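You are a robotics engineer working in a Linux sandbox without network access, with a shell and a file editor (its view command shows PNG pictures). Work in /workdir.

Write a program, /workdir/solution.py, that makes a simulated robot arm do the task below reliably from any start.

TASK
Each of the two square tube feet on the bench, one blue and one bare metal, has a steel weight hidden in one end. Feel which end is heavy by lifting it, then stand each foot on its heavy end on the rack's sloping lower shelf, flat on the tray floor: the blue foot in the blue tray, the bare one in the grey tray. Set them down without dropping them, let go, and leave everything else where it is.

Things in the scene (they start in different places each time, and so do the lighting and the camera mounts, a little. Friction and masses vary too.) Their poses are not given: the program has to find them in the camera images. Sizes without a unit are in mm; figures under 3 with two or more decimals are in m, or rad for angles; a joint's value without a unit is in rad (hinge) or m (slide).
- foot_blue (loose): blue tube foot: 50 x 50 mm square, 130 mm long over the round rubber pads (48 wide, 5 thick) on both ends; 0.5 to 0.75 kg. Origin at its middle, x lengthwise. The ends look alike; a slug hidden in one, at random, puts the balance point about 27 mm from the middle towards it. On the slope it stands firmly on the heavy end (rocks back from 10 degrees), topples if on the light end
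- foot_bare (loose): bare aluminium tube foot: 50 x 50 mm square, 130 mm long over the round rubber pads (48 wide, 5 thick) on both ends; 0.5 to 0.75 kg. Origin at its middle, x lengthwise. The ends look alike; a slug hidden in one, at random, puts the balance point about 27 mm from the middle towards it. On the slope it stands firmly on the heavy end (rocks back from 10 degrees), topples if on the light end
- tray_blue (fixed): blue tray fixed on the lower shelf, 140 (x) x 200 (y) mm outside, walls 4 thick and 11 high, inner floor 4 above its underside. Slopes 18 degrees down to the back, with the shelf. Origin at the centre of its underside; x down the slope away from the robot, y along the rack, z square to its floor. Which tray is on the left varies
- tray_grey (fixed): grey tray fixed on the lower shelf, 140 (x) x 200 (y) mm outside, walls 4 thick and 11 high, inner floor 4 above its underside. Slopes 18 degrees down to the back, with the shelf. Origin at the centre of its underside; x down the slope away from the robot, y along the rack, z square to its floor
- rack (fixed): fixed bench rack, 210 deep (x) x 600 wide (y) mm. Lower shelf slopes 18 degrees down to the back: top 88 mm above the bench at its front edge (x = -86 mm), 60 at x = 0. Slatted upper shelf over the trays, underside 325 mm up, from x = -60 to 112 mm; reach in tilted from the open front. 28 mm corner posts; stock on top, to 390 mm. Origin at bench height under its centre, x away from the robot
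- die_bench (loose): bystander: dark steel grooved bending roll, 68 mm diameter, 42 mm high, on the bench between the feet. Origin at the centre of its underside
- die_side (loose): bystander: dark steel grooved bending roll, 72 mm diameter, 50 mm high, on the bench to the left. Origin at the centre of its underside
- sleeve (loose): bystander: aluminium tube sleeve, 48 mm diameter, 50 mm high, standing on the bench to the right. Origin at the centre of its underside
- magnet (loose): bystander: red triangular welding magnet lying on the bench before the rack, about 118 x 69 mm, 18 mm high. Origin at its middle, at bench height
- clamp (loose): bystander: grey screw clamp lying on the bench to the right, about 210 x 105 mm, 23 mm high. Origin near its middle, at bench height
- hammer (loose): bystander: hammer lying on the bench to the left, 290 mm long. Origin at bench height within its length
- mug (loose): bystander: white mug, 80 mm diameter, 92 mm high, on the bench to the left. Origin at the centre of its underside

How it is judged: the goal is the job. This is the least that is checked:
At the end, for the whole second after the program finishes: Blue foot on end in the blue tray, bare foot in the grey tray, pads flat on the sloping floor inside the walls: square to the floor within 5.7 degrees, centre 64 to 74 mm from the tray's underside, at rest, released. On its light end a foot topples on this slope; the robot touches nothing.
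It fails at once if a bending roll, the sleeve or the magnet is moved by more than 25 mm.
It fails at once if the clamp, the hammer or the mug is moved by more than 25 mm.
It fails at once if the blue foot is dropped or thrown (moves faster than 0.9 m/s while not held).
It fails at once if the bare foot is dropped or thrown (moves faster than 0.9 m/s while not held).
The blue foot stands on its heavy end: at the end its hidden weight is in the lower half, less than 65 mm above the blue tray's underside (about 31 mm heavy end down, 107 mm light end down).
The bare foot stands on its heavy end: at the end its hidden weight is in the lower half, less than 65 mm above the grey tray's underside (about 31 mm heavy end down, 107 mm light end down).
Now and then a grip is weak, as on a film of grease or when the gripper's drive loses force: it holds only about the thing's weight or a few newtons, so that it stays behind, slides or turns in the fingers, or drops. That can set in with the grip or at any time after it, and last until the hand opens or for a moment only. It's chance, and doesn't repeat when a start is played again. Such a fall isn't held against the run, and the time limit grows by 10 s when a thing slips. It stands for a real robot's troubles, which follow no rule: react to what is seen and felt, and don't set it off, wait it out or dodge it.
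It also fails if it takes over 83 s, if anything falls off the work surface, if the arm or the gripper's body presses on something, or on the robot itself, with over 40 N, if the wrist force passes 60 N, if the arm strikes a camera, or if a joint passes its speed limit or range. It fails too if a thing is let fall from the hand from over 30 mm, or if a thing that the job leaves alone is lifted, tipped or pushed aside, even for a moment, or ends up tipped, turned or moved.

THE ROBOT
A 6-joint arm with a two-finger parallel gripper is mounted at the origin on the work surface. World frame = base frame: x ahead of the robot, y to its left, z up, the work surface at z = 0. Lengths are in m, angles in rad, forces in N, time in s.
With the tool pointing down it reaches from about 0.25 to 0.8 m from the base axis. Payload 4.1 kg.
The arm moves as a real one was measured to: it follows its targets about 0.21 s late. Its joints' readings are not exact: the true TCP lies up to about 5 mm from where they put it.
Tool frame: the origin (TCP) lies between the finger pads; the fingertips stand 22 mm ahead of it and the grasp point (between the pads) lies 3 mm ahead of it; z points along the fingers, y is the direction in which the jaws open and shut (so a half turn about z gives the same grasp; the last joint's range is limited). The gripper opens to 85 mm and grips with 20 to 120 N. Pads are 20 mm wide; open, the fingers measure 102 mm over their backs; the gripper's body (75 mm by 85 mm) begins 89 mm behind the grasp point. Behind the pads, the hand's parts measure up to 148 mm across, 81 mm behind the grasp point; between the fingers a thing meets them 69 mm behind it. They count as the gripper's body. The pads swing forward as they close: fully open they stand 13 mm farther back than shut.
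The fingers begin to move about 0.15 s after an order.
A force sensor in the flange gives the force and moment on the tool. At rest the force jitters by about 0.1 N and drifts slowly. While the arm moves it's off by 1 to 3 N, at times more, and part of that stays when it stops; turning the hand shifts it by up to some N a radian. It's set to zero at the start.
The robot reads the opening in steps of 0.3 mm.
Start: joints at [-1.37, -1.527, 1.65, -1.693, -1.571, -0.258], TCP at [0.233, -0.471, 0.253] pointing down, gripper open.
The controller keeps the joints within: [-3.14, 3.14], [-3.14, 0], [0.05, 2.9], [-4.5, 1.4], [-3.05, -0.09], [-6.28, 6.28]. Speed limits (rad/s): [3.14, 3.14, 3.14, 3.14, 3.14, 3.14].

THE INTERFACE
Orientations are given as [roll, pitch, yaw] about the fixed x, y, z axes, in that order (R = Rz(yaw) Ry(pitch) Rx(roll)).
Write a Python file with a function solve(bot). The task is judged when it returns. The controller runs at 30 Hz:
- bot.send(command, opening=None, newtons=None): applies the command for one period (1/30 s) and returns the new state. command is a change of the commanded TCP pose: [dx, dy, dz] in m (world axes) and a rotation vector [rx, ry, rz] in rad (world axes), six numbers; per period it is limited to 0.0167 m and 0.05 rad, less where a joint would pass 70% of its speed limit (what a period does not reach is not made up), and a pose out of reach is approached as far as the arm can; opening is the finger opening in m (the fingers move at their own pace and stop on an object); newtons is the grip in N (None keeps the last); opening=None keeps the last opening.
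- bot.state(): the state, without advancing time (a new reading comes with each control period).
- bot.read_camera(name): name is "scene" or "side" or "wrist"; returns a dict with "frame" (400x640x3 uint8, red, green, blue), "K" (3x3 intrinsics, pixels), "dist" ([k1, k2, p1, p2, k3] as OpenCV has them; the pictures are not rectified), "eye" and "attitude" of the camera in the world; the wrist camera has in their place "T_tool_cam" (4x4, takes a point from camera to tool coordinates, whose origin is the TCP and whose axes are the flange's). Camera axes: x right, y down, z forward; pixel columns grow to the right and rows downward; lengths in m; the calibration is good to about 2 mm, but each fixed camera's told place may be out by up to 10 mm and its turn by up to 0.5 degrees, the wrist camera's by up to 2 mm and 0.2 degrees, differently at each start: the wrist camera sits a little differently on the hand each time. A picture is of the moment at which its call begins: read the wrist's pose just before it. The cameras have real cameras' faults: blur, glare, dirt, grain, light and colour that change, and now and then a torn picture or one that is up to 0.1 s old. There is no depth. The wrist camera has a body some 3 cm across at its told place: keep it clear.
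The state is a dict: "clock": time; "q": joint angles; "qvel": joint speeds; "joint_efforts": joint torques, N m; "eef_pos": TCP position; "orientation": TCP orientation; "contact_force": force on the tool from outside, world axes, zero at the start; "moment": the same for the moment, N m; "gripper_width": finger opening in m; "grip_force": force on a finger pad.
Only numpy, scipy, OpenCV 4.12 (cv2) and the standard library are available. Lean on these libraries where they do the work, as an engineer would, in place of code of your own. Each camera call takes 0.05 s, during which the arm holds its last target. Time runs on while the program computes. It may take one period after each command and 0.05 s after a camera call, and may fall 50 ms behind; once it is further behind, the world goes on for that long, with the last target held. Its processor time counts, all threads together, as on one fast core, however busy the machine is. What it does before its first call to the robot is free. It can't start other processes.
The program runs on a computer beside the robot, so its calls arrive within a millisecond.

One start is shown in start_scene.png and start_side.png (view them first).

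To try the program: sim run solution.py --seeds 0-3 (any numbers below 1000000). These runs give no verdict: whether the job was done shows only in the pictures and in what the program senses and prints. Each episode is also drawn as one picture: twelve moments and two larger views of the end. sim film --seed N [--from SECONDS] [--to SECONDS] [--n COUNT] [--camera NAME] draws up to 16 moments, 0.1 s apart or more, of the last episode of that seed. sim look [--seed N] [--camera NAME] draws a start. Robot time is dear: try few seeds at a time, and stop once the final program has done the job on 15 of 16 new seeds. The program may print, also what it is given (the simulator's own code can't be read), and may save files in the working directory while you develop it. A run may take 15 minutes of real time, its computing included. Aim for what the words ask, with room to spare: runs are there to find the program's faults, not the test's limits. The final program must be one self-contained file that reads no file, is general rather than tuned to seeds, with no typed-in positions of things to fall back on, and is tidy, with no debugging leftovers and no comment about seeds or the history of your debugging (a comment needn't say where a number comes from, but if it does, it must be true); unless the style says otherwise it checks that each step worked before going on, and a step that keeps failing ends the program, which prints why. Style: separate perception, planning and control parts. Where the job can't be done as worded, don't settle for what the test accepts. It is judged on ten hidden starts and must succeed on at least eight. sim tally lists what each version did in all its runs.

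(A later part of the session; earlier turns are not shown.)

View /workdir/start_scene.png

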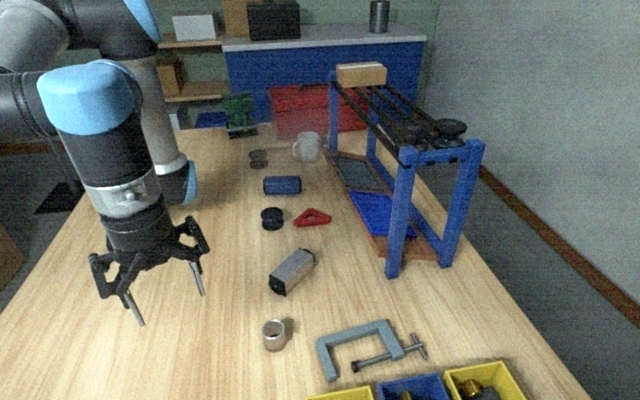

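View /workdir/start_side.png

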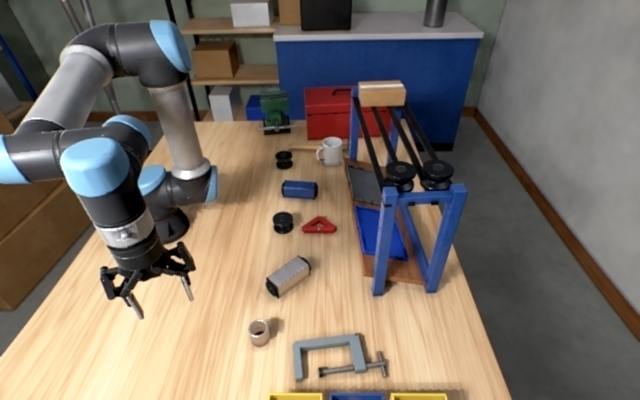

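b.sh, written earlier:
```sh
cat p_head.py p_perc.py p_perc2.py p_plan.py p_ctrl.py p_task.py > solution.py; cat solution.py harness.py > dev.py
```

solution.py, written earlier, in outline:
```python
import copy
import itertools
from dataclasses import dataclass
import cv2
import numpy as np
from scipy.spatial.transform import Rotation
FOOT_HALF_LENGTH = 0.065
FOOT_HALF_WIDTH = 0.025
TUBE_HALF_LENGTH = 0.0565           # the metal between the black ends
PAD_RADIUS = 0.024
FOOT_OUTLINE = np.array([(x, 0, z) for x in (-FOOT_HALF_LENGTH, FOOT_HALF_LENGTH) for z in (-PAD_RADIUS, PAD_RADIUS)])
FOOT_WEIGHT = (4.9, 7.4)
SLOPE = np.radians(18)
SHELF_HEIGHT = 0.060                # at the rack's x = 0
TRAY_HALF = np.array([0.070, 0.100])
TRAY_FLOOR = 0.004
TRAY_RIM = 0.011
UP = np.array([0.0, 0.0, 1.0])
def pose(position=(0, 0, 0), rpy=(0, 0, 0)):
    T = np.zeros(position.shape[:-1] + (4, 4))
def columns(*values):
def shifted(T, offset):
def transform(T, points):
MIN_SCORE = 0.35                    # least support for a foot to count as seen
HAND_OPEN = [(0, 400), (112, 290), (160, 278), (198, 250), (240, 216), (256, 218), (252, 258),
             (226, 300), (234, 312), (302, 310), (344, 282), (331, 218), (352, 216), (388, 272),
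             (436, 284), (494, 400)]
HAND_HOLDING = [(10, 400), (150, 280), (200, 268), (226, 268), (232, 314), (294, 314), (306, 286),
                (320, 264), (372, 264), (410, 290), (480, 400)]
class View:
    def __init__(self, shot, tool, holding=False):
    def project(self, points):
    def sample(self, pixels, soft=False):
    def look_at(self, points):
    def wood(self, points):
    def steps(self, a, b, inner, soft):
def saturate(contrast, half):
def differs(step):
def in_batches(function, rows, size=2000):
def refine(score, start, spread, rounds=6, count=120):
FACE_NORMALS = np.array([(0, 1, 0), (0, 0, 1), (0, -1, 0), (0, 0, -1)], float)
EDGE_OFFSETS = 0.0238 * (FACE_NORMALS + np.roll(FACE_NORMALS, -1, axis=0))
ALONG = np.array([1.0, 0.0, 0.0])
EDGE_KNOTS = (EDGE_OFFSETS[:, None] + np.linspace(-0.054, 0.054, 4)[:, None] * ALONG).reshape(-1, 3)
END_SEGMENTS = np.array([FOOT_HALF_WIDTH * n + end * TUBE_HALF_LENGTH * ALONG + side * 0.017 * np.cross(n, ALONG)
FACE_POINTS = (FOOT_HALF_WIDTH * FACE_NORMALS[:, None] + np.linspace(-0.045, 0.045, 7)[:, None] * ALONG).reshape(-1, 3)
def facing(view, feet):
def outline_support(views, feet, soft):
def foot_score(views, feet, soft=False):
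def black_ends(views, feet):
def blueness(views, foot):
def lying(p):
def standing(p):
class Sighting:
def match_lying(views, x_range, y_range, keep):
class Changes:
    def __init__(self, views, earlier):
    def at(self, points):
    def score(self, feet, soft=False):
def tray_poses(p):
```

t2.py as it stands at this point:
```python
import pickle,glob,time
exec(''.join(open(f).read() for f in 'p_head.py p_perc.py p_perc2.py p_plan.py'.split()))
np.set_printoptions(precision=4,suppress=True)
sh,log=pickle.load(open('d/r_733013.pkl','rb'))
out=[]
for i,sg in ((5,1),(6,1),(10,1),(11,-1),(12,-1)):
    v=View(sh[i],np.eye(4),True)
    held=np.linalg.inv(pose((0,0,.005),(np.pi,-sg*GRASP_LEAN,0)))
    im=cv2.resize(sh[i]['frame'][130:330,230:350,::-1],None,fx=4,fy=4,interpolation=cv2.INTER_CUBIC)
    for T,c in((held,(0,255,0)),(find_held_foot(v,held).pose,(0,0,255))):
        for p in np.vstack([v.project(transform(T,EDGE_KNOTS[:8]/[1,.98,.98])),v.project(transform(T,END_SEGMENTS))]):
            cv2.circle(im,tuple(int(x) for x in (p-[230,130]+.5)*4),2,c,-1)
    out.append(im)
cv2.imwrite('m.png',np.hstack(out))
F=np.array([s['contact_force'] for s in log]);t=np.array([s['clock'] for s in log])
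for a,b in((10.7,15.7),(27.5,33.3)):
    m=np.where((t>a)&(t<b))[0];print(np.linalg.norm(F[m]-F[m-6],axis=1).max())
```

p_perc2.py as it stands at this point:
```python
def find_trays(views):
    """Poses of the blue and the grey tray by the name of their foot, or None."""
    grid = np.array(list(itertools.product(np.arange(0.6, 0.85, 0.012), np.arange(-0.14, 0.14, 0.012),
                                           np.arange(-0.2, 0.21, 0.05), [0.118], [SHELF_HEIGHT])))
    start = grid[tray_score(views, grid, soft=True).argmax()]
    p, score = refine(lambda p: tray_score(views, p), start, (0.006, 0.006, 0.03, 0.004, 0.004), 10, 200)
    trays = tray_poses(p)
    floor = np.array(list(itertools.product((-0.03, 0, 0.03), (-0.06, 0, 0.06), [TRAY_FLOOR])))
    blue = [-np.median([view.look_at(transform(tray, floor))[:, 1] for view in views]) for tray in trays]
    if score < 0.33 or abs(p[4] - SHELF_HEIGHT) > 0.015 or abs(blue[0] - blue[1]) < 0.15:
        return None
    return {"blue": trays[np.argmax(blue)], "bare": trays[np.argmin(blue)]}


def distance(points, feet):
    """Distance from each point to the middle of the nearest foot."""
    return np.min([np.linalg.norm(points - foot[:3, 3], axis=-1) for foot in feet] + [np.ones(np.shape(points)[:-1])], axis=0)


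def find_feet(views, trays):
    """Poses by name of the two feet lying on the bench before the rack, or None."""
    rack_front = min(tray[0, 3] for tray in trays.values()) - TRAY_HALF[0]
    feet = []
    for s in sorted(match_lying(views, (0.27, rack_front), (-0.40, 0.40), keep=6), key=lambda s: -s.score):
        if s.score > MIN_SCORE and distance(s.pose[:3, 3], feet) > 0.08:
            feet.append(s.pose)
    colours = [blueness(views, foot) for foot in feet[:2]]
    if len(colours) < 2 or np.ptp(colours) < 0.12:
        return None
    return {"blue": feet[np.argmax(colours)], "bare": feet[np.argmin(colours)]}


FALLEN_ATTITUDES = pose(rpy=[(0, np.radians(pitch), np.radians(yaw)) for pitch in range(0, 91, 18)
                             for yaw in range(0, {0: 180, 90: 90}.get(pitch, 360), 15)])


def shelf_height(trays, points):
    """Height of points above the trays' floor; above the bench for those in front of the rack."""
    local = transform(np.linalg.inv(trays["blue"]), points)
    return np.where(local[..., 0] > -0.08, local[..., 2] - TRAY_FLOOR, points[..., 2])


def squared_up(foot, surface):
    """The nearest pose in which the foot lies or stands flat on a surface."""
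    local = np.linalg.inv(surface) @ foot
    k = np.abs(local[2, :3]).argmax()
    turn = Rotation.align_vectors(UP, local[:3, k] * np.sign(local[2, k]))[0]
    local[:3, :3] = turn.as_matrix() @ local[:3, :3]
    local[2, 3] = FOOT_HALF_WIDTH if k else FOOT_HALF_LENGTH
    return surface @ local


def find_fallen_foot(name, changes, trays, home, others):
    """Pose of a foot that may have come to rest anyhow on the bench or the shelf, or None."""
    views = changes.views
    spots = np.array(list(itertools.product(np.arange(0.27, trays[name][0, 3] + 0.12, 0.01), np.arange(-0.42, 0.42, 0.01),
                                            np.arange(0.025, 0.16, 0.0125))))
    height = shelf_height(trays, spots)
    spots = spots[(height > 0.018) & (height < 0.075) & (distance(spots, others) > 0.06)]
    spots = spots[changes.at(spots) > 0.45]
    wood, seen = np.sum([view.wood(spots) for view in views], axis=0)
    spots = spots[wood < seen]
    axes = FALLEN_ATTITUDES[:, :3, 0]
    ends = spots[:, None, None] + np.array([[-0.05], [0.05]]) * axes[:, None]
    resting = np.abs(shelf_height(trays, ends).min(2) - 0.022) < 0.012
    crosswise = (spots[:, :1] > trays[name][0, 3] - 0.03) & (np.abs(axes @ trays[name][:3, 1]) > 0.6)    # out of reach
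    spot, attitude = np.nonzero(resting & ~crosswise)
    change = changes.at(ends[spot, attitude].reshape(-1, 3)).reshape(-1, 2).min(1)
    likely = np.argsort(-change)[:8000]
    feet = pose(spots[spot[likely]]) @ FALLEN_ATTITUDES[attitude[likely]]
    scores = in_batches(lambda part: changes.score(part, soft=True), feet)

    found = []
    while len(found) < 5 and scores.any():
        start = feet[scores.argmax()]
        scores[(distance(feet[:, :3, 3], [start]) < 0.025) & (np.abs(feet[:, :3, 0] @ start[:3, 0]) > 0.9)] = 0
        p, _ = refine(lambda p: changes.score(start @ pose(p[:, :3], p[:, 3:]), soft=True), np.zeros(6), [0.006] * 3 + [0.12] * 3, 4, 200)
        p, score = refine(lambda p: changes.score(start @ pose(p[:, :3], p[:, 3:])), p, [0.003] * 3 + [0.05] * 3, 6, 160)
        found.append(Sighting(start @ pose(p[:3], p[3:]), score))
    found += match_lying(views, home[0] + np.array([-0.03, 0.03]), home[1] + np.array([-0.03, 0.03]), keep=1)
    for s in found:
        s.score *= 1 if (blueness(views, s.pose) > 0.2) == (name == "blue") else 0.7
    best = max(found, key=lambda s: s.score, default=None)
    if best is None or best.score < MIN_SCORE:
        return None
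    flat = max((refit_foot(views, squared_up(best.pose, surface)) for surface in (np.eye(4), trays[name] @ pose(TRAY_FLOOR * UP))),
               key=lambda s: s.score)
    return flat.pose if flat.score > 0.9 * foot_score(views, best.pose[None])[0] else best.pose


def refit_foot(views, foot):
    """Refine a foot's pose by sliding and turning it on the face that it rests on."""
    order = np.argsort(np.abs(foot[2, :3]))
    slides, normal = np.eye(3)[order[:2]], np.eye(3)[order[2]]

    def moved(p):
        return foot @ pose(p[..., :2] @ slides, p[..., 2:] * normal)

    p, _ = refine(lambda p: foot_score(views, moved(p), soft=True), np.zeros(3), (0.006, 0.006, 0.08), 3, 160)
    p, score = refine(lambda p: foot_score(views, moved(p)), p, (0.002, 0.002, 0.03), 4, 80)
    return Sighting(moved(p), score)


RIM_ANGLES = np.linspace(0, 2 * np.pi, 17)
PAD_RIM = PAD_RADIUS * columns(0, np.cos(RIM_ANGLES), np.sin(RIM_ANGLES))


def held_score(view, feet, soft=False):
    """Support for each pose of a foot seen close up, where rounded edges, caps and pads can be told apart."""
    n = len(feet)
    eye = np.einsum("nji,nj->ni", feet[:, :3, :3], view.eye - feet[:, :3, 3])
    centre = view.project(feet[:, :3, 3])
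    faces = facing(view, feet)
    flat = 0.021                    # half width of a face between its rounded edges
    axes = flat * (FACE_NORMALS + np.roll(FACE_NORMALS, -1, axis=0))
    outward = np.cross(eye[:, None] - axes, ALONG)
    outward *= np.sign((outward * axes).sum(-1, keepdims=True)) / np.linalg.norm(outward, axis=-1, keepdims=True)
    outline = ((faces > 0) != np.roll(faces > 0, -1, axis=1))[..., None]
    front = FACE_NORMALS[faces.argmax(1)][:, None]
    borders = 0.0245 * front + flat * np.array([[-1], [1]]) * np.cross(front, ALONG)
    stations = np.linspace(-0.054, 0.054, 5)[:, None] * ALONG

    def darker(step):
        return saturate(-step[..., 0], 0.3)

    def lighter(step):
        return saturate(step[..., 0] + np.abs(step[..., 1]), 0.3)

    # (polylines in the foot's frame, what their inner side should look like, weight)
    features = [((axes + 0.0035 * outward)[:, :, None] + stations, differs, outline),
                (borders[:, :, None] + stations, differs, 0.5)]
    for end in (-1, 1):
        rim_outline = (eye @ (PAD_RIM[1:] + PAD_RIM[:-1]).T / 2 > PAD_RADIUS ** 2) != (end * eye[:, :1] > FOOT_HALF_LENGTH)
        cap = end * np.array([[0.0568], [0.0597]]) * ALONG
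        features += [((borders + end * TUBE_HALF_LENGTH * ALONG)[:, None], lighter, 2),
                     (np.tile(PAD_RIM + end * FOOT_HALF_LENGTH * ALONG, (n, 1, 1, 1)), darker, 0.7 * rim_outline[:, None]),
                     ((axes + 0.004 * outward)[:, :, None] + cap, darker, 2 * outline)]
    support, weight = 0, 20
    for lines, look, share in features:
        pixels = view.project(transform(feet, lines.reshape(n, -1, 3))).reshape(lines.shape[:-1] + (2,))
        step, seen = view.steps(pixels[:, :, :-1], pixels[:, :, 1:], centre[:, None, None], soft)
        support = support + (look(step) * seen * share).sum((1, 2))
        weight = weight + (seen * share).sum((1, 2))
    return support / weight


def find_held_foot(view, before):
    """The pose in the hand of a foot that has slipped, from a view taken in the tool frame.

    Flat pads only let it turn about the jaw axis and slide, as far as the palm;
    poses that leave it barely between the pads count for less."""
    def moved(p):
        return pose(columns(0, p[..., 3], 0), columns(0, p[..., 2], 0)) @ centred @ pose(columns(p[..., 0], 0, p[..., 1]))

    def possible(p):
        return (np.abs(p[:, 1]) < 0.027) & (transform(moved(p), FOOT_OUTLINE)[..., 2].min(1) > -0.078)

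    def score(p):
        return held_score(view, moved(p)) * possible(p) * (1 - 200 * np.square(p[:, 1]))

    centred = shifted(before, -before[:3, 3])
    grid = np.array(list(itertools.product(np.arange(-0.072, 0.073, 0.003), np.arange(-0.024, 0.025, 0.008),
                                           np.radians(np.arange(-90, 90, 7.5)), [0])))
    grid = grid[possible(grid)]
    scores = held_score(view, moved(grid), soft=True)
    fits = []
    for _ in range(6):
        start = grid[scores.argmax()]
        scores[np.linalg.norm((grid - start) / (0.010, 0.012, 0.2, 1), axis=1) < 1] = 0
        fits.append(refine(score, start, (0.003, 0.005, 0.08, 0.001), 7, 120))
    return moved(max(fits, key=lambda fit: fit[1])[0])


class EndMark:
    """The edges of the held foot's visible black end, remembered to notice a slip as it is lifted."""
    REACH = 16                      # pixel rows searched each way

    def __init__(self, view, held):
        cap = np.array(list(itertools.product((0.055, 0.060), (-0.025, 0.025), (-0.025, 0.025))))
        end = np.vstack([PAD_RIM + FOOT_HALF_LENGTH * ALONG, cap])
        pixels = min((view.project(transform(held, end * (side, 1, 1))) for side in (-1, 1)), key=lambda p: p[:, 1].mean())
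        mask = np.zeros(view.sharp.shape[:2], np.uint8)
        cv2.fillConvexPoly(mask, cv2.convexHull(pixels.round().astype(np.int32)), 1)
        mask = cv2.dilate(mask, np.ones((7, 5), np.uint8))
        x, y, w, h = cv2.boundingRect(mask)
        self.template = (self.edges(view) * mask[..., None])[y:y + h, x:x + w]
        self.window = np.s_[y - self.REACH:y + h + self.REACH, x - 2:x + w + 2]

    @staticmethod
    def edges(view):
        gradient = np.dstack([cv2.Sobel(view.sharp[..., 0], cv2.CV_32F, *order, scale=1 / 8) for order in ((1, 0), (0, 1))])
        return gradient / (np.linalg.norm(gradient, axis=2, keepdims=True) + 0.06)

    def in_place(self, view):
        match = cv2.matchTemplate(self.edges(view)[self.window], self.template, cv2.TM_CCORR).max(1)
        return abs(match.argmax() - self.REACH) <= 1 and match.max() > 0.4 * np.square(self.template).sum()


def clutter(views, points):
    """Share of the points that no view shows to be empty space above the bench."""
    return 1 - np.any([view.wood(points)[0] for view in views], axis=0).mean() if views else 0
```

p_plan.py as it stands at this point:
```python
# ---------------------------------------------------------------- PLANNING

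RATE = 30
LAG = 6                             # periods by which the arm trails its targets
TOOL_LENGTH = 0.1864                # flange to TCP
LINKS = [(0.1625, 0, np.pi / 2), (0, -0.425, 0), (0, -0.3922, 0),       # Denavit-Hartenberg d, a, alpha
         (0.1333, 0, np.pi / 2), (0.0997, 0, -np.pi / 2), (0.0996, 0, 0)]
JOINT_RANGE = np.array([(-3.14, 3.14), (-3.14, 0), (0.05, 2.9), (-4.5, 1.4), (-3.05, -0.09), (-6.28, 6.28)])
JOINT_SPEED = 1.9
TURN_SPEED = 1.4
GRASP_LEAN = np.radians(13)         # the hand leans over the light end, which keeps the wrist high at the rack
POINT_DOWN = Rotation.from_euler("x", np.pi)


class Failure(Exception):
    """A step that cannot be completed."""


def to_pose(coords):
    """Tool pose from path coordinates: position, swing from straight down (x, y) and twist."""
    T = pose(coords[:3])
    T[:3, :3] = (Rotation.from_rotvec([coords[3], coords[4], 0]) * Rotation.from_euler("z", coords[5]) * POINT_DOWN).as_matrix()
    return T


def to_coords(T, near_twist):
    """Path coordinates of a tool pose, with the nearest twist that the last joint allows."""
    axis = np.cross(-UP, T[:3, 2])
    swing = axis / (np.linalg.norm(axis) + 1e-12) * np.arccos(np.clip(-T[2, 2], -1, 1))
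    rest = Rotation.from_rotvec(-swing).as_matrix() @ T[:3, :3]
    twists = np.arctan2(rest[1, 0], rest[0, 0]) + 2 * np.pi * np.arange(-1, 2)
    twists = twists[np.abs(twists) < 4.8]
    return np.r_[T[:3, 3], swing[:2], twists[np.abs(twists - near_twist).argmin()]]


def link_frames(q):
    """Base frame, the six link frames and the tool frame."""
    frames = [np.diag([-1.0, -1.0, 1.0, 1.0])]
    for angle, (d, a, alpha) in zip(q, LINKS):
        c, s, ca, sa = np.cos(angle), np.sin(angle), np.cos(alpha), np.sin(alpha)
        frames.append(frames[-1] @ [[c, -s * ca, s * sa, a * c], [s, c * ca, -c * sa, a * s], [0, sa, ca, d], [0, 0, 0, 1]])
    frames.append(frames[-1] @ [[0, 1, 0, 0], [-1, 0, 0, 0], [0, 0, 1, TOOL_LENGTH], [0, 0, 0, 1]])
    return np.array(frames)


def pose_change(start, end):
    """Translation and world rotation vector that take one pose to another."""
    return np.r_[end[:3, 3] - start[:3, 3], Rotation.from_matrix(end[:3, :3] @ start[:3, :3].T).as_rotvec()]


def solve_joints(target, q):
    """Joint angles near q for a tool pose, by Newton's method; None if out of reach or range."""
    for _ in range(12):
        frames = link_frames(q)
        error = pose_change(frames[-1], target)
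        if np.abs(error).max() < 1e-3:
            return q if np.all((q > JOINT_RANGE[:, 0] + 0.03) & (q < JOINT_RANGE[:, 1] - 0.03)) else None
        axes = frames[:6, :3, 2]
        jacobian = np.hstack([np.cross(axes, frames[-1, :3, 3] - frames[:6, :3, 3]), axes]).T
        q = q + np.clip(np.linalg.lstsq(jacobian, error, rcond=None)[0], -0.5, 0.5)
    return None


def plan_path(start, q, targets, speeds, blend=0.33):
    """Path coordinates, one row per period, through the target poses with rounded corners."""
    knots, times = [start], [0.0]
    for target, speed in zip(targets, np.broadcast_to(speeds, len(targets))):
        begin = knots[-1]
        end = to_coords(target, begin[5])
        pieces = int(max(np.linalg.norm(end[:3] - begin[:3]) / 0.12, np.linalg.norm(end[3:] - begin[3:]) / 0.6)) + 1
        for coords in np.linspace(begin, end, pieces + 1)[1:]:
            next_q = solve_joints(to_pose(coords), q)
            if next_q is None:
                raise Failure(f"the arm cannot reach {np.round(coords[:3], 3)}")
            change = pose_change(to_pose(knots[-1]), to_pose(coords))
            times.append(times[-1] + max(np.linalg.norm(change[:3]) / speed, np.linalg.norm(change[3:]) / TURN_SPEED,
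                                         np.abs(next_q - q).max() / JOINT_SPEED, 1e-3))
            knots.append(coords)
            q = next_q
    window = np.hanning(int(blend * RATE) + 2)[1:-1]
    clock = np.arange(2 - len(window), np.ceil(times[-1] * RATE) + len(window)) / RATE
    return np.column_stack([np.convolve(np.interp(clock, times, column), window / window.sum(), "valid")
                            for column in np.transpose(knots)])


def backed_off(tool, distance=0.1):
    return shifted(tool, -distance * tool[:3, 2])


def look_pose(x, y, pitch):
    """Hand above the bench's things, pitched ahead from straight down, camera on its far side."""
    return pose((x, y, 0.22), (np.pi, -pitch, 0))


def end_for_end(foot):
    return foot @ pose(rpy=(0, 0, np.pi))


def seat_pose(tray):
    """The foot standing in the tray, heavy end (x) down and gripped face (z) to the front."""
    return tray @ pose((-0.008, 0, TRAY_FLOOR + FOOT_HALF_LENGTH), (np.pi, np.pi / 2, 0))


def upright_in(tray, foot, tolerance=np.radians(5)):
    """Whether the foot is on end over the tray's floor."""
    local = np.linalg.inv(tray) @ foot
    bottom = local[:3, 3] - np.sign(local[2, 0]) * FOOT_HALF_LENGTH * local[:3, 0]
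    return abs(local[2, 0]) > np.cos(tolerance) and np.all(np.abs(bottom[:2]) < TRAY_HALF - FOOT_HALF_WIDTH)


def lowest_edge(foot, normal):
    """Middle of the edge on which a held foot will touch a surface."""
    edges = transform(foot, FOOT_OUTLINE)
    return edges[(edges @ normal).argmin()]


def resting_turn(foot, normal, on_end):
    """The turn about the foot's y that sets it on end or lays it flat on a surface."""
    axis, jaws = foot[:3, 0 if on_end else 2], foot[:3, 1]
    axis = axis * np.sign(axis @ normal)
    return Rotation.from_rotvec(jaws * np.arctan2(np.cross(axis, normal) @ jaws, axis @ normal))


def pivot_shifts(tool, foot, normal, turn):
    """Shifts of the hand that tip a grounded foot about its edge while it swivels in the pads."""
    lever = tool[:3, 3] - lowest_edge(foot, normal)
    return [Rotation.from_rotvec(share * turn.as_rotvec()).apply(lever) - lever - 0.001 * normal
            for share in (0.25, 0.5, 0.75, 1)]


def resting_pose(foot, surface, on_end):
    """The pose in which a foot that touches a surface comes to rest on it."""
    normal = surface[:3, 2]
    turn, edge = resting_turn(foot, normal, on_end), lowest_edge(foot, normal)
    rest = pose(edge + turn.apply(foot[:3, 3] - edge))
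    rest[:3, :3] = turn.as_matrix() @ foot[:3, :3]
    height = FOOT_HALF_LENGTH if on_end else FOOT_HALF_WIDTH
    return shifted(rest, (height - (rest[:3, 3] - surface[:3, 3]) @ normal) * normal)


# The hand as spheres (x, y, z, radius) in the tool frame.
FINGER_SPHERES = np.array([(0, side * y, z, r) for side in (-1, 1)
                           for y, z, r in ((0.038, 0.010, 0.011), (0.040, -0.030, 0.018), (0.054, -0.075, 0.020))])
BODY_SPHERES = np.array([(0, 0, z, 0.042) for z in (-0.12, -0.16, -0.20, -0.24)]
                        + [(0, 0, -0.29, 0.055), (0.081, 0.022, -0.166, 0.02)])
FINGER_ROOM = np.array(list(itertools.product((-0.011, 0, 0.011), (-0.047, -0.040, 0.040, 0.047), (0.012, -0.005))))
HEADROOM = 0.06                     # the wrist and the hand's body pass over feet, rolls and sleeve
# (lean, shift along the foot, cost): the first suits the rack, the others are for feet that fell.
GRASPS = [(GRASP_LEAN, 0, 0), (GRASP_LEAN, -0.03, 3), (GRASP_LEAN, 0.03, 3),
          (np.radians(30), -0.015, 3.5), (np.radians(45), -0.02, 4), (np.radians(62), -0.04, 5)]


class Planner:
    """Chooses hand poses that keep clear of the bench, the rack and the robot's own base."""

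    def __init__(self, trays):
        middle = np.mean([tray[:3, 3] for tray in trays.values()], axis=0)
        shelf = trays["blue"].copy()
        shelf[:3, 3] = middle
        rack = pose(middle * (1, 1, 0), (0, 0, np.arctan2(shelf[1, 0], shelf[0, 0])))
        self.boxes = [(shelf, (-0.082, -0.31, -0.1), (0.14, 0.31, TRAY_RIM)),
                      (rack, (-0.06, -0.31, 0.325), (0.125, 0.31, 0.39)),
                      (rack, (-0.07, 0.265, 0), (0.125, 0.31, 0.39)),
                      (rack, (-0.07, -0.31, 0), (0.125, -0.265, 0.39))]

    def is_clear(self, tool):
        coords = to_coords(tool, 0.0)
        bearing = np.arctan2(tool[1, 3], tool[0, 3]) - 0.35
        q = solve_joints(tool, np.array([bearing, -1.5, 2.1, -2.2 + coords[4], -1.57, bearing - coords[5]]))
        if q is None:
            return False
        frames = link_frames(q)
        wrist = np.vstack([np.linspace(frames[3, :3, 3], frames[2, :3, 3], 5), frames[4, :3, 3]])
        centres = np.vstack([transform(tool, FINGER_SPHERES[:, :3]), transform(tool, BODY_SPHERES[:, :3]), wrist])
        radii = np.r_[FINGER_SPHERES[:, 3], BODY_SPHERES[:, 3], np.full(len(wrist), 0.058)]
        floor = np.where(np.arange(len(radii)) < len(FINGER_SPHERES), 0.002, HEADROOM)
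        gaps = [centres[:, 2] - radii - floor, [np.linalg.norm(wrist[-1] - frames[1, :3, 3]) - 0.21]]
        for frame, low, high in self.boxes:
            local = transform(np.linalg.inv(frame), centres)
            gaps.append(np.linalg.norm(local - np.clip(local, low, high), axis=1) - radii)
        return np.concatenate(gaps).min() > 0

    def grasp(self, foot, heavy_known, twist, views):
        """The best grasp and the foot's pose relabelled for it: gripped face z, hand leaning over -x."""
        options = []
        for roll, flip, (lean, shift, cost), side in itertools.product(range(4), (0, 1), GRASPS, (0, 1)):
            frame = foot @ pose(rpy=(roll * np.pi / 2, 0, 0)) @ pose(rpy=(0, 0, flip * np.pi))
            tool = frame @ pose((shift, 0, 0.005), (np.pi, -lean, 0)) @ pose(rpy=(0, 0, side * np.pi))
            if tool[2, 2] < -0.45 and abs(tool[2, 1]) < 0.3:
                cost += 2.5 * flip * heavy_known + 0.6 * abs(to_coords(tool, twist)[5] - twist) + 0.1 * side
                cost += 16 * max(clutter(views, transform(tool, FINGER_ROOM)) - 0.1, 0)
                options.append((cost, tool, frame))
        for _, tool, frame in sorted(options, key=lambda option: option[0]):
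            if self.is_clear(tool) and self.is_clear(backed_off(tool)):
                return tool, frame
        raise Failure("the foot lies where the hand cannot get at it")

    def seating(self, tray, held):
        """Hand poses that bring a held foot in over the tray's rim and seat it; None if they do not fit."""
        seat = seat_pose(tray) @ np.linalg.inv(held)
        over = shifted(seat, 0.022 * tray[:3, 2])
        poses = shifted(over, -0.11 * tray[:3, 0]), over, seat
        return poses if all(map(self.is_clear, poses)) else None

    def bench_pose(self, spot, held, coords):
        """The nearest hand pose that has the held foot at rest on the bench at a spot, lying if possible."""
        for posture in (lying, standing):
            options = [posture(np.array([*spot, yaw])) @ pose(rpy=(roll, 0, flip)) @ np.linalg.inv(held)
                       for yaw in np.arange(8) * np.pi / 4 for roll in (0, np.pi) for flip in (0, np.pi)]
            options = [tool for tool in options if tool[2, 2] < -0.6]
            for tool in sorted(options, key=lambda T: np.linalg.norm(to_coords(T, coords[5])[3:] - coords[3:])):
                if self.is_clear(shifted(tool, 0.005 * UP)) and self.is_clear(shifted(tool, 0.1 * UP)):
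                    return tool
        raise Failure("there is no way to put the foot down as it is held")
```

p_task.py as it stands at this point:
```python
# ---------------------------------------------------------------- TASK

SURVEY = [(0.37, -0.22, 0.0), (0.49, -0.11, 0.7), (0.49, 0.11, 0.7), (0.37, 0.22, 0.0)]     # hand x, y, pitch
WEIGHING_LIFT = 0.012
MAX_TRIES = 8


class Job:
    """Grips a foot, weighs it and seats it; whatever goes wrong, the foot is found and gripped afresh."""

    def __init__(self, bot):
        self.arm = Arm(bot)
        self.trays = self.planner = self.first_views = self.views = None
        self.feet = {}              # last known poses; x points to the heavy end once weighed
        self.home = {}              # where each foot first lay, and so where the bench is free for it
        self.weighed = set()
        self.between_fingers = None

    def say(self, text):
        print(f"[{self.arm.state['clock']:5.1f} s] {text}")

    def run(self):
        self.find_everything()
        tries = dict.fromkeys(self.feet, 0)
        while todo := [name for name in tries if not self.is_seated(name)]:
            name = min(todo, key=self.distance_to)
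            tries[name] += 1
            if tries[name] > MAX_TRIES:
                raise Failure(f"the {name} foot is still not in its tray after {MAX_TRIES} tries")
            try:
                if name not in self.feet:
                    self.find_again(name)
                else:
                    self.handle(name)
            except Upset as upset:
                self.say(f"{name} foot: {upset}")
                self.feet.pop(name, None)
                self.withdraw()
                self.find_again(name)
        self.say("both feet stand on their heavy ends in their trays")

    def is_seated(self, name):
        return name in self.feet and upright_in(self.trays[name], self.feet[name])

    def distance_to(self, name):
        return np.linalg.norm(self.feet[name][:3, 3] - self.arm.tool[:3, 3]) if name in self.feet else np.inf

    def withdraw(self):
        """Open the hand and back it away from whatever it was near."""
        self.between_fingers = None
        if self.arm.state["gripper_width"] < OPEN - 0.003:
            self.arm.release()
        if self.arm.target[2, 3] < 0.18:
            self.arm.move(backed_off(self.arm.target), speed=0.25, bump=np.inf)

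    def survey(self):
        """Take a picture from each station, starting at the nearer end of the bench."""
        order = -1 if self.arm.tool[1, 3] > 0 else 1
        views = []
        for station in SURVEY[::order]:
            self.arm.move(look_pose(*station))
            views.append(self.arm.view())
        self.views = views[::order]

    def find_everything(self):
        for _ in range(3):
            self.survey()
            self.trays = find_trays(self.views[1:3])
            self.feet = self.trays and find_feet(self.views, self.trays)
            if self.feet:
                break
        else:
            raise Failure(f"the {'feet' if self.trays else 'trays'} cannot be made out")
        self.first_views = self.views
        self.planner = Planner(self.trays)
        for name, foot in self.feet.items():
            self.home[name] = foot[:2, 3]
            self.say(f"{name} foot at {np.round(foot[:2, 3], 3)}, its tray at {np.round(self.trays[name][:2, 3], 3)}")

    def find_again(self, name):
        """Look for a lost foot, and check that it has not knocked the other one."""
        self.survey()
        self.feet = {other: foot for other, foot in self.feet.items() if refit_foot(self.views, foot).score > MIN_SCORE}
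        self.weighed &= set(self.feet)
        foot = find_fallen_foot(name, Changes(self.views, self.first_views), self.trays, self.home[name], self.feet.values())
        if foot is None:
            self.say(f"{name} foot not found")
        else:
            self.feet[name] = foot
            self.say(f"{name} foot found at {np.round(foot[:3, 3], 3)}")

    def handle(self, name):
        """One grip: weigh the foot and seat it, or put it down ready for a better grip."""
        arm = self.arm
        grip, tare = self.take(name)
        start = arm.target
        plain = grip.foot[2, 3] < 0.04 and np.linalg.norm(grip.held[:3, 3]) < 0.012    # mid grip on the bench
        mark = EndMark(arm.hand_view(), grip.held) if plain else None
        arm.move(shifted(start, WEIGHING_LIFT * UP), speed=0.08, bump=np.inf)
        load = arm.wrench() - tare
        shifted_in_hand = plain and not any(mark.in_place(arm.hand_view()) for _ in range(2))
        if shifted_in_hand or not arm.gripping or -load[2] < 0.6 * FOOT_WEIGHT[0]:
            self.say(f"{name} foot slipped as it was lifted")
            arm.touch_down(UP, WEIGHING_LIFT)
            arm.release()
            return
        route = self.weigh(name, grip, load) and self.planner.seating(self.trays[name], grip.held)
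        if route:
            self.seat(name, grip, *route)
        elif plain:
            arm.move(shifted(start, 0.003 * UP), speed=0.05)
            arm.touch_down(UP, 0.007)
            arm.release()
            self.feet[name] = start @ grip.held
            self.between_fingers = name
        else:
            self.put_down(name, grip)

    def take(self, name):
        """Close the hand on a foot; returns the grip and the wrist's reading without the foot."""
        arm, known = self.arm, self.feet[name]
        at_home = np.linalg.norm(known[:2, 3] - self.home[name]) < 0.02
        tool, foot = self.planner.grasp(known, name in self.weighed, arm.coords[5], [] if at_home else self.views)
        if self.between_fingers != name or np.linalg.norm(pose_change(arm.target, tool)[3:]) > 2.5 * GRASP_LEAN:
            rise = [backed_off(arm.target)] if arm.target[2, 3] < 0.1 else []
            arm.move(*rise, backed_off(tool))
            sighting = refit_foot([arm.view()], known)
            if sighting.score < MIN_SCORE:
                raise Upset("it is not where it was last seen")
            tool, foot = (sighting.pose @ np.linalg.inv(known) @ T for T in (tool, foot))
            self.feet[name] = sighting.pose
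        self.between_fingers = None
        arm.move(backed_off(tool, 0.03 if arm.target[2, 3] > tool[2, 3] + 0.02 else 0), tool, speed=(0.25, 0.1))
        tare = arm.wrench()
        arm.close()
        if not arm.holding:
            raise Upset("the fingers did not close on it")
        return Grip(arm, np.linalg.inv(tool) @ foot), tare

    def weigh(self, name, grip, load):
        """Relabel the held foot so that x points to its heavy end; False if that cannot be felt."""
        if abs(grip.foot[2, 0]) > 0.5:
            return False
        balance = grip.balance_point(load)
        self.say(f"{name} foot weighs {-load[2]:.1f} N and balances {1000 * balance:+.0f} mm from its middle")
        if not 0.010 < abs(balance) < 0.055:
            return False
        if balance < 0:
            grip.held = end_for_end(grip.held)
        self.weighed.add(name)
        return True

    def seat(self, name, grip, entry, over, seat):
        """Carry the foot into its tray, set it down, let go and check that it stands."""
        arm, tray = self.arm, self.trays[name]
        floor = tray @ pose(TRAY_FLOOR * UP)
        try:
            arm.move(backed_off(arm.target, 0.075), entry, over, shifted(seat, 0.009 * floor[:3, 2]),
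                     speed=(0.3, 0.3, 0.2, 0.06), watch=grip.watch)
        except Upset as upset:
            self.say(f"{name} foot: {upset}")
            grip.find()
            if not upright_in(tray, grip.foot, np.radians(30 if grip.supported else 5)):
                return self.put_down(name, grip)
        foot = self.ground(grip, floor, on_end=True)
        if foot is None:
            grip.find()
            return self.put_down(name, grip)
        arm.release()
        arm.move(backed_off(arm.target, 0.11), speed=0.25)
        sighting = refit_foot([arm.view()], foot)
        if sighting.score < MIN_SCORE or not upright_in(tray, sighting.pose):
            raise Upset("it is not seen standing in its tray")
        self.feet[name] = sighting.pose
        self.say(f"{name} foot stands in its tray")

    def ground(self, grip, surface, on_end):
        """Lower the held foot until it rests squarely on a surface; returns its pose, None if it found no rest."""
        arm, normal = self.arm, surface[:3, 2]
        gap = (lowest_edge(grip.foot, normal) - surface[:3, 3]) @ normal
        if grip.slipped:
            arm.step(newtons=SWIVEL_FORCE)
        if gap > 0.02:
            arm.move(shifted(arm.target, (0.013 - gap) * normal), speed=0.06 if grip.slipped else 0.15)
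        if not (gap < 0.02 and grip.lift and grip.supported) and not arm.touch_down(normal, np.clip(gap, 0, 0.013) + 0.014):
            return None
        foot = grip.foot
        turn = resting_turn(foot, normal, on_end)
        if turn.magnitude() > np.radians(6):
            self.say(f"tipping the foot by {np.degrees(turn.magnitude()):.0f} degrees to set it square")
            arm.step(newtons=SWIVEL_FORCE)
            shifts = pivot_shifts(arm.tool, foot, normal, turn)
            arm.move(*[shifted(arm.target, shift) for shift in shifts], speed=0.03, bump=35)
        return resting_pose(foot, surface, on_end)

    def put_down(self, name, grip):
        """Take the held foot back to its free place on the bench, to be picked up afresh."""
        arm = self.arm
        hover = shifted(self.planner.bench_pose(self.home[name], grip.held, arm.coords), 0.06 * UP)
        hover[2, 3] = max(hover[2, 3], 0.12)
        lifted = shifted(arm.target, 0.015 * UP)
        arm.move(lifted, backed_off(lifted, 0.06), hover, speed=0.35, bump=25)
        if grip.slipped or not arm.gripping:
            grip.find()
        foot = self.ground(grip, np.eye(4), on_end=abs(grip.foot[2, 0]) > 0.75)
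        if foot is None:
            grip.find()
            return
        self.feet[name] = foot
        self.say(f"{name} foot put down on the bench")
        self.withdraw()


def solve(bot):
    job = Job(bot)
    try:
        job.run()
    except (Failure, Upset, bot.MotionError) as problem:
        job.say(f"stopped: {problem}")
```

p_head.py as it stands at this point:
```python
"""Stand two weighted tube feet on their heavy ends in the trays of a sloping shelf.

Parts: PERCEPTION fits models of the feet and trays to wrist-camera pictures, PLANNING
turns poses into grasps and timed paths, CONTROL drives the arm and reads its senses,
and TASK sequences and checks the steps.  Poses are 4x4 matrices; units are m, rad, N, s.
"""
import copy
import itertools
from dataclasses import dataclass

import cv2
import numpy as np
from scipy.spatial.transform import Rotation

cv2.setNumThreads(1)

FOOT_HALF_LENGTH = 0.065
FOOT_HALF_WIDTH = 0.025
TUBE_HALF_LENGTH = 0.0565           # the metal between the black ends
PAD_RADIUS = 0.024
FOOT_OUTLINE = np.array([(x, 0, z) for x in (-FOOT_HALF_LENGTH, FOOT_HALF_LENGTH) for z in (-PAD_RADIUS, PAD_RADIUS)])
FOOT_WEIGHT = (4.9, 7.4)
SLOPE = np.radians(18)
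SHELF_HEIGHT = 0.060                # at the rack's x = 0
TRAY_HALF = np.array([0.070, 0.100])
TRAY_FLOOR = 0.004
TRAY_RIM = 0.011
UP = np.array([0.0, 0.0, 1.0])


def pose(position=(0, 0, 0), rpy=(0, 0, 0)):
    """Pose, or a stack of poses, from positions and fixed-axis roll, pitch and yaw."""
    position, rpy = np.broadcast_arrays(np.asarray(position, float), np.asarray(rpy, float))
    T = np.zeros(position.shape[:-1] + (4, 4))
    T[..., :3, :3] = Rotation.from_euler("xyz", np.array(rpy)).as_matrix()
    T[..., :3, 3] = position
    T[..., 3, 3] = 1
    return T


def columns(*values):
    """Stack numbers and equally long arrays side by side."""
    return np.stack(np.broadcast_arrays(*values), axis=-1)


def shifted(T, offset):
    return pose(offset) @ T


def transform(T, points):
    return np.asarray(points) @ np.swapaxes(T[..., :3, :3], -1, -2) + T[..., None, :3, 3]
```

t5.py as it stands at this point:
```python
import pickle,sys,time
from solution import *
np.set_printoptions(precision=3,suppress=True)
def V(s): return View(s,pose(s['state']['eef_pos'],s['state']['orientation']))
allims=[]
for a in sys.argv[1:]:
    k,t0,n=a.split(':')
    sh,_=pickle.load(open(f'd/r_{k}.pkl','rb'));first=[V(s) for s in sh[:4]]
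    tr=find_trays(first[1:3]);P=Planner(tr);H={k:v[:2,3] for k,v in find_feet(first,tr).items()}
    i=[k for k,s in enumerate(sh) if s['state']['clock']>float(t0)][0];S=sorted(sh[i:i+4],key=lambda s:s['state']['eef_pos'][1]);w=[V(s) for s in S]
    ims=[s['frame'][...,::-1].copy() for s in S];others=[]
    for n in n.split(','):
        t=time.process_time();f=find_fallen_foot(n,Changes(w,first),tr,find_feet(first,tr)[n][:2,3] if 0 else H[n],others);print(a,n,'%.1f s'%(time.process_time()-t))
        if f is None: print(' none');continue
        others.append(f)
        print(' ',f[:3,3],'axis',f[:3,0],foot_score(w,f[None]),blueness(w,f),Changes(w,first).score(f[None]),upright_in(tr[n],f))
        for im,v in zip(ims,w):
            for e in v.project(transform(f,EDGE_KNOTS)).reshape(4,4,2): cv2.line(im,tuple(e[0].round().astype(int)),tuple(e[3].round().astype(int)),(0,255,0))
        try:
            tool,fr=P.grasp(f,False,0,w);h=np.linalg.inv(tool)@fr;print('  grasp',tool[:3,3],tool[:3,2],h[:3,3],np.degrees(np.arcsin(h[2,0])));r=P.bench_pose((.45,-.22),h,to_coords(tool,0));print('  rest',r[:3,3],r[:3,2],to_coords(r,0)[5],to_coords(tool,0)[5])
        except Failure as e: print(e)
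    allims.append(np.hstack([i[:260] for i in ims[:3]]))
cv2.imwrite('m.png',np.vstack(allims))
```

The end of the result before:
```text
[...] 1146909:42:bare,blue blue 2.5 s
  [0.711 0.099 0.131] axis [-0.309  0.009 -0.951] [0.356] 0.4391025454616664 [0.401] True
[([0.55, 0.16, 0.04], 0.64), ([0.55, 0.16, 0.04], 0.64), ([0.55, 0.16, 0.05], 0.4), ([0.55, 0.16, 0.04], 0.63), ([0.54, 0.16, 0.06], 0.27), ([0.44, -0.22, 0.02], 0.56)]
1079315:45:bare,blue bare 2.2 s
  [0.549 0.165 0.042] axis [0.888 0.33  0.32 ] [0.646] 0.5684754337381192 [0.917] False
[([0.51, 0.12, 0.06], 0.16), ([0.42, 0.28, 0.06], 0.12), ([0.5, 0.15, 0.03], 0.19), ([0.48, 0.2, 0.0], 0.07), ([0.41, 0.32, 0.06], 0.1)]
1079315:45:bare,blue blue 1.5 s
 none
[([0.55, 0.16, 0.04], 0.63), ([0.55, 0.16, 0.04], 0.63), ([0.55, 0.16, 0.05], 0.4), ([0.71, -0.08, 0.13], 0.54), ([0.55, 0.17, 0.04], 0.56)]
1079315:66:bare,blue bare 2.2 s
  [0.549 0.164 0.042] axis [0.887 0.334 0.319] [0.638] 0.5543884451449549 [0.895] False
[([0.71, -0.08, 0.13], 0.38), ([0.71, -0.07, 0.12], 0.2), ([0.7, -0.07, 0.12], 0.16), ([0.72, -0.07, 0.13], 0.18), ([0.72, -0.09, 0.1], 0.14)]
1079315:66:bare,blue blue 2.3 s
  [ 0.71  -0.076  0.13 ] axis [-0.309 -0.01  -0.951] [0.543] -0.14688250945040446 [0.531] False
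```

```bash
cd /workdir; cat > t7.py <<'E'
import pickle,sys,glob
from solution import *
np.set_printoptions(precision=3,suppress=True)
def V(s): return View(s,pose(s['state']['eef_pos'],s['state']['orientation']))
for f in sorted(glob.glob('d/r_*.pkl')):
    if sys.argv[1:] and not any(k in f for k in sys.argv[1:]): continue
    sh,_=pickle.load(open(f,'rb'));first=[V(s) for s in sh[:4]];tr=find_trays(first[1:3]);ft=find_feet(first,tr)
    o='';
    for s in sh[4:]:
        st=s['state'];T=pose(st['eef_pos'],st['orientation'])
        if st['gripper_width']>.07 and abs(T[2,2]+np.sin(np.radians(31)))<.02:
            n=min(tr,key=lambda n:abs(tr[n][1,3]-T[1,3]));v=V(s);r=refit_foot([v],seat_pose(tr[n]))
            neg=[refit_foot([v],shifted(seat_pose(tr[n]),(0,d,0))) for d in(-.075,.075)]
            o+=' | %s %.1f %s %.2f/%.2f neg %.2f/%.2f'%(n,st['clock'],'up' if T[2,0]>0 else 'dn',r.score,held_score(v,r.pose[None])[0],max(x.score for x in neg),max(held_score(v,x.pose[None])[0] for x in neg))
        elif st['gripper_width']>.07 and abs(T[2,2]+np.cos(GRASP_LEAN))<.01:
            n=min(ft,key=lambda n:abs(ft[n][1,3]-T[1,3]));o+=' | hov %.2f'%refit_foot([V(s)],ft[n]).score
    print(f[4:-4],'survey',[round(float(foot_score(first,p[None])[0]),2) for p in ft.values()],[round(blueness(first,p),2) for p in ft.values()],o)
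E
OPENBLAS_NUM_THREADS=1 python3 t7.py
```

```text
1065415 survey [0.63, 0.59] [0.51, -0.04]  | hov 0.65 | blue 21.7 up 0.52/0.27 neg 0.26/0.11 | hov 0.63 | bare 37.8 up 0.52/0.26 neg 0.23/0.11
1079315 survey [0.6, 0.55] [0.6, -0.07]  | hov 0.59 | hov 0.16 | blue 44.1 dn 0.06/0.01 neg 0.11/0.07 | hov 0.65 | bare 65.5 dn 0.57/0.32 neg 0.29/0.11
1085187 survey [0.54, 0.52] [0.41, -0.07]  | hov 0.46
1086820 survey [0.53, 0.51] [0.41, -0.07]  | hov 0.47 | blue 22.1 up 0.42/0.27 neg 0.32/0.10 | hov 0.62 | bare 37.9 up 0.52/0.24 neg 0.25/0.11
1105167 survey [0.7, 0.62] [0.64, 0.01]  | hov 0.68 | blue 17.6 dn 0.56/0.32 neg 0.29/0.13 | hov 0.66 | bare 28.9 dn 0.53/0.26 neg 0.21/0.11
1123916 survey [0.65, 0.62] [0.61, -0.03]  | hov 0.65 | blue 22.8 up 0.51/0.31 neg 0.32/0.15 | hov 0.65 | hov 0.25 | hov 0.22 | hov 0.21 | bare 67.3 dn 0.58/0.32 neg 0.15/0.10
1146909 survey [0.56, 0.56] [0.46, -0.05]  | hov 0.58 | blue 21.6 up 0.42/0.26 neg 0.29/0.11 | hov 0.57 | bare 39.1 dn 0.10/0.06 neg 0.26/0.08 | hov 0.64
1190457 survey [0.6, 0.65] [0.56, -0.18]  | hov 0.68 | blue 18.0 dn 0.52/0.30 neg 0.25/0.08 | hov 0.67 | hov 0.64 | bare 49.4 up 0.57/0.29 neg 0.27/0.11
712461 survey [0.58, 0.61] [0.49, -0.16]  | hov 0.66 | bare 22.1 up 0.53/0.27 neg 0.26/0.09 | hov 0.68 | blue 37.8 up 0.58/0.29 neg 0.28/0.14
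733013 survey [0.67, 0.65] [0.63, 0.05]  | hov 0.62 | bare 17.9 dn 0.56/0.30 neg 0.18/0.05 | hov 0.68 | blue 35.7 up 0.50/0.26 neg 0.31/0.14
874368 survey [0.63, 0.62] [0.59, -0.12]  | hov 0.67 | bare 21.6 up 0.57/0.30 neg 0.21/0.14 | hov 0.71 | blue 39.7 dn 0.14/0.19 neg 0.20/0.06
932240 survey [0.66, 0.58] [0.8, 0.18]  | hov 0.68 | blue 17.5 dn 0.60/0.40 neg 0.28/0.10 | hov 0.66 | bare 35.8 up 0.59/0.27 neg 0.27/0.13
```

```bash
cd /workdir; python3 - <<'E'
s=open('p_perc2.py').read()
s=s.replace("def find_fallen_foot(name, changes, trays, home, others):","def find_fallen_foot(name, changes, trays, colours, home, others):")
s=s.replace('''        s.score *= 1 if (blueness(views, s.pose) > 0.2) == (name == "blue") else 0.7
''','''        colour = blueness(views, s.pose)
        if min(colours, key=lambda other: abs(colours[other] - colour)) != name:
            s.score *= 0.5
''')
open('p_perc2.py','w').write(s)
s=open('p_plan.py').read()
s=s.replace("(np.radians(62), -0.04, 5)","(np.radians(62), -0.04, 7)")
s=s.replace('''    def seating(self''','''    def approach(self, start, tool, foot):
        """Hand poses that lead to a short way off a grasp, passing over the foot."""
        def raised(T):
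            return shifted(T, max(transform(foot, FOOT_OUTLINE)[:, 2].max() + 0.07 - T[2, 3], 0) * UP)

        leave = backed_off(start) if start[2, 3] < 0.1 else start
        hover = backed_off(tool)
        return [leave, *(T for T in (raised(leave), raised(hover)) if self.is_clear(T)), hover]

    def seating(self''')
open('p_plan.py','w').write(s)

s=open('p_task.py').read()
s=s.replace('''            rise = [backed_off(arm.target)] if arm.target[2, 3] < 0.1 else []
            arm.move(*rise, backed_off(tool))
''','''            arm.move(*self.planner.approach(arm.target, tool, foot))
''')
s=s.replace('''        self.between_fingers = None
        arm.move(backed_off(tool, 0.03 if arm.target[2, 3] > tool[2, 3] + 0.02 else 0), tool, speed=(0.25, 0.1))
''','''        self.between_fingers = None
        arm.move(tool, speed=0.15)
''')
s=s.replace('''            arm.move(shifted(start, 0.003 * UP), speed=0.05)
            arm.touch_down(UP, 0.007)
''','''            arm.touch_down(UP, WEIGHING_LIFT + 0.004)
''')
s=s.replace("WEIGHING_LIFT = 0.012","WEIGHING_LIFT = 0.010")
s=s.replace('''        self.weighed = set()
''','''        self.colours = {}
        self.weighed = set()
''')
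s=s.replace('''            self.home[name] = foot[:2, 3]
''','''            self.home[name] = foot[:2, 3]
            self.colours[name] = blueness(self.views, foot)
''')
s=s.replace('''                self.feet.pop(name, None)
                self.withdraw()
''','''                self.feet.pop(name, None)
                if self.arm.holding:
                    self.arm.touch_down(UP, 0.15)
                self.withdraw()
''')
a=s.index("        self.feet = {other: foot");b=s.index("        if foot is None:\n            self.say(f\"{name} foot not found")
s=s[:a]+'''        changes = Changes(self.views, self.first_views)
        for other in filter(self.is_seated, list(self.feet)):
            if changes.at(self.feet[other][:3, 3] + np.outer((0.02, 0.04, 0.055), self.trays[other][:3, 2])).mean() < 0.35:
                self.say(f"{other} foot no longer stands in its tray")
                del self.feet[other]
        self.weighed.discard(name)
        foot = find_fallen_foot(name, changes, self.trays, self.colours, self.home[name], self.feet.values())
'''+s[b:]
a=s.index("        floor = tray @ pose(TRAY_FLOOR * UP)\n        try");b=s.index("        arm.release()\n        arm.move(backed_off(arm.target, 0.11)")
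s=s[:a]+'''        floor = tray @ pose(TRAY_FLOOR * UP)
        grounded = False
        try:
            arm.move(backed_off(arm.target, 0.075), entry, over, shifted(seat, 0.009 * floor[:3, 2]),
                     speed=(0.3, 0.3, 0.2, 0.06), watch=grip.watch)
        except Upset as upset:
            self.say(f"{name} foot: {upset}")
            grounded = grip.supported
            grip.find()
            if not upright_in(tray, grip.foot, np.radians(30 if grounded else 5)):
                return self.put_down(name, grip)
        if not grounded and not self.lower(grip, floor):
            grip.find()
            return self.put_down(name, grip)
        foot = self.set_square(grip, floor, on_end=True)
'''+s[b:]
a=s.index("    def ground(");b=s.index("def solve(")
s=s[:a]+'''    def lower(self, grip, surface):
        """Lower the held foot until it is felt to touch a surface; False if it is not."""
        arm, normal = self.arm, surface[:3, 2]
        gap = (lowest_edge(grip.foot, normal) - surface[:3, 3]) @ normal
        if grip.slipped:
            arm.step(newtons=SWIVEL_FORCE)
        if gap > 0.025:
            with contextlib.suppress(Upset):        # an early touch: the arm has backed away, so creep in again
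                arm.move(shifted(arm.target, (0.018 - gap) * normal), speed=0.06 if grip.slipped else 0.12)
        return arm.touch_down(normal, np.clip(gap, 0, 0.025) + 0.012)

    def set_square(self, grip, surface, on_end):
        """Tip a foot that touches a surface until it rests flat on it; returns its pose."""
        arm, foot, normal = self.arm, grip.foot, surface[:3, 2]
        turn = resting_turn(foot, normal, on_end)
        if turn.magnitude() > np.radians(6):
            self.say(f"tipping the foot by {np.degrees(turn.magnitude()):.0f} degrees to set it square")
            arm.step(newtons=SWIVEL_FORCE)
            shifts = pivot_shifts(arm.tool, foot, normal, turn)
            arm.move(*[shifted(arm.target, shift) for shift in shifts], speed=0.03, bump=35)
        return resting_pose(foot, surface, on_end)

    def put_down(self, name, grip):
        """Take the held foot back to its free place on the bench, to be picked up afresh."""
        arm, bench = self.arm, np.eye(4)
        hover = shifted(self.planner.bench_pose(self.home[name], grip.held, arm.coords), 0.06 * UP)
        hover[2, 3] = max(hover[2, 3], 0.13)
        lifted = shifted(arm.target, 0.015 * UP)
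        arm.move(lifted, backed_off(lifted, 0.06 if lifted[2, 3] < 0.18 else 0), hover, speed=0.35, bump=25)
        for attempt in range(3):
            if attempt or grip.slipped or not arm.gripping:
                grip.find()
            if self.lower(grip, bench):
                break
        else:
            raise Failure(f"the {name} foot does not come to rest on the bench")
        self.feet[name] = self.set_square(grip, bench, on_end=abs(grip.foot[2, 0]) > 0.75)
        self.say(f"{name} foot put down on the bench")
        self.withdraw()


'''+s[b:]
open('p_task.py','w').write(s)
s=open('p_head.py').read()
open('p_head.py','w').write(s.replace("import copy","import contextlib\nimport copy"))
s=open('t5.py').read()
s=s.replace("tr,find_feet(first,tr)[n][:2,3] if 0 else H[n]","tr,{k:blueness(first,v) for k,v in find_feet(first,tr).items()},H[n]")
open('t5.py','w').write(s)
E
sh b.sh; sim run dev.py --seeds 12-19 | grep -v -e drawn -e printed -e "its tray at"
```

```text
seed 12: ran (33.48 s, 0.48 s of it while the program computed)
  peaks (forces smoothed over 0.04 s; joint_speed as a share of its limit): {'wrist_N': 17.71, 'joint_speed': 0.57}
    [ 10.0 s] blue foot weighs 5.9 N and balances +25 mm from its middle
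    [ 17.1 s] blue foot stands in its tray
    [ 21.9 s] bare foot weighs 7.2 N and balances -25 mm from its middle
    [ 25.7 s] bare foot weighs 6.9 N and balances +29 mm from its middle
    [ 32.1 s] bare foot stands in its tray
    [ 32.1 s] both feet stand on their heavy ends in their trays
    log 690048
seed 13: ran (34.55 s, 0.82 s of it while the program computed)
  peaks (forces smoothed over 0.04 s; joint_speed as a share of its limit): {'wrist_N': 28.39, 'joint_speed': 0.57}
    [ 10.3 s] blue foot weighs 6.9 N and balances +19 mm from its middle
    [ 17.3 s] blue foot stands in its tray
    [ 22.3 s] bare foot weighs 5.7 N and balances -26 mm from its middle
    [ 27.0 s] bare foot weighs 5.9 N and balances +27 mm from its middle
    [ 33.1 s] bare foot stands in its tray
    [ 33.1 s] both feet stand on their heavy ends in their trays
    log 1064816
seed 14: ran (28.76 s, 0.66 s of it while the program computed)
  peaks (forces smoothed over 0.04 s; joint_speed as a share of its limit): {'wrist_N': 20.12, 'joint_speed': 0.57}
    [ 10.2 s] bare foot weighs 7.6 N and balances +21 mm from its middle
    [ 16.7 s] bare foot stands in its tray
    [ 21.6 s] blue foot weighs 6.2 N and balances +23 mm from its middle
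    [ 27.4 s] blue foot stands in its tray
    [ 27.4 s] both feet stand on their heavy ends in their trays
    log 1037329
seed 15: ran (36.87 s, 0.7 s of it while the program computed)
  peaks (forces smoothed over 0.04 s; joint_speed as a share of its limit): {'wrist_N': 18.58, 'joint_speed': 0.6}
    [ 10.4 s] blue foot weighs 5.8 N and balances -27 mm from its middle
    [ 14.6 s] blue foot weighs 6.1 N and balances +15 mm from its middle
    [ 20.4 s] blue foot stands in its tray
    [ 25.0 s] bare foot weighs 6.9 N and balances -26 mm from its middle
    [ 29.7 s] bare foot weighs 6.6 N and balances +28 mm from its middle
    [ 35.5 s] bare foot stands in its tray
    [ 35.5 s] both feet stand on their heavy ends in their trays
    log 1223738
seed 16: ran (34.1 s, 0.3 s of it while the program computed)
  peaks (forces smoothed over 0.04 s; joint_speed as a share of its limit): {'wrist_N': 18.74, 'joint_speed': 0.58}
    [ 10.3 s] blue foot weighs 6.2 N and balances +17 mm from its middle
    [ 16.6 s] blue foot stands in its tray
    [ 21.2 s] bare foot weighs 5.8 N and balances -30 mm from its middle
    [ 26.0 s] bare foot weighs 5.9 N and balances +24 mm from its middle
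    [ 32.8 s] bare foot stands in its tray
    [ 32.8 s] both feet stand on their heavy ends in their trays
    log 1054199
seed 17: ran (44.26 s, 0.84 s of it while the program computed)
  peaks (forces smoothed over 0.04 s; joint_speed as a share of its limit): {'wrist_N': 20.03, 'joint_speed': 0.61}
    [ 10.4 s] blue foot slipped as it was lifted
    [ 16.0 s] blue foot weighs 6.6 N and balances -29 mm from its middle
    [ 20.7 s] blue foot slipped as it was lifted
    [ 26.1 s] blue foot weighs 7.2 N and balances +26 mm from its middle
    [ 31.6 s] blue foot stands in its tray
    [ 36.3 s] bare foot weighs 6.8 N and balances +18 mm from its middle
    [ 42.9 s] bare foot stands in its tray
    [ 42.9 s] both feet stand on their heavy ends in their trays
    log 750375
seed 18: ran (46.58 s, 1.19 s of it while the program computed)
  peaks (forces smoothed over 0.04 s; joint_speed as a share of its limit): {'wrist_N': 23.61, 'joint_speed': 0.61}
    [ 11.0 s] blue foot weighs 7.1 N and balances -30 mm from its middle
    [ 15.7 s] blue foot weighs 6.8 N and balances +28 mm from its middle
    [ 21.6 s] blue foot stands in its tray
    [ 26.3 s] bare foot weighs 6.7 N and balances +25 mm from its middle
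    [ 28.1 s] bare foot: it slipped in the fingers
    [ 34.0 s] bare foot put down on the bench
    [ 39.4 s] bare foot weighs 6.6 N and balances +27 mm from its middle
    [ 45.2 s] bare foot stands in its tray
    [ 45.2 s] both feet stand on their heavy ends in their trays
    log 728551
seed 19: ran (33.02 s, 0.49 s of it while the program computed)
  peaks (forces smoothed over 0.04 s; joint_speed as a share of its limit): {'wrist_N': 18.3, 'joint_speed': 0.6}
    [ 10.1 s] bare foot weighs 6.8 N and balances -27 mm from its middle
    [ 14.8 s] bare foot weighs 7.1 N and balances +23 mm from its middle
    [ 20.5 s] bare foot stands in its tray
    [ 25.0 s] blue foot weighs 6.6 N and balances +23 mm from its middle
    [ 31.7 s] blue foot stands in its tray
    [ 31.7 s] both feet stand on their heavy ends in their trays
    log 732608
8 run
```

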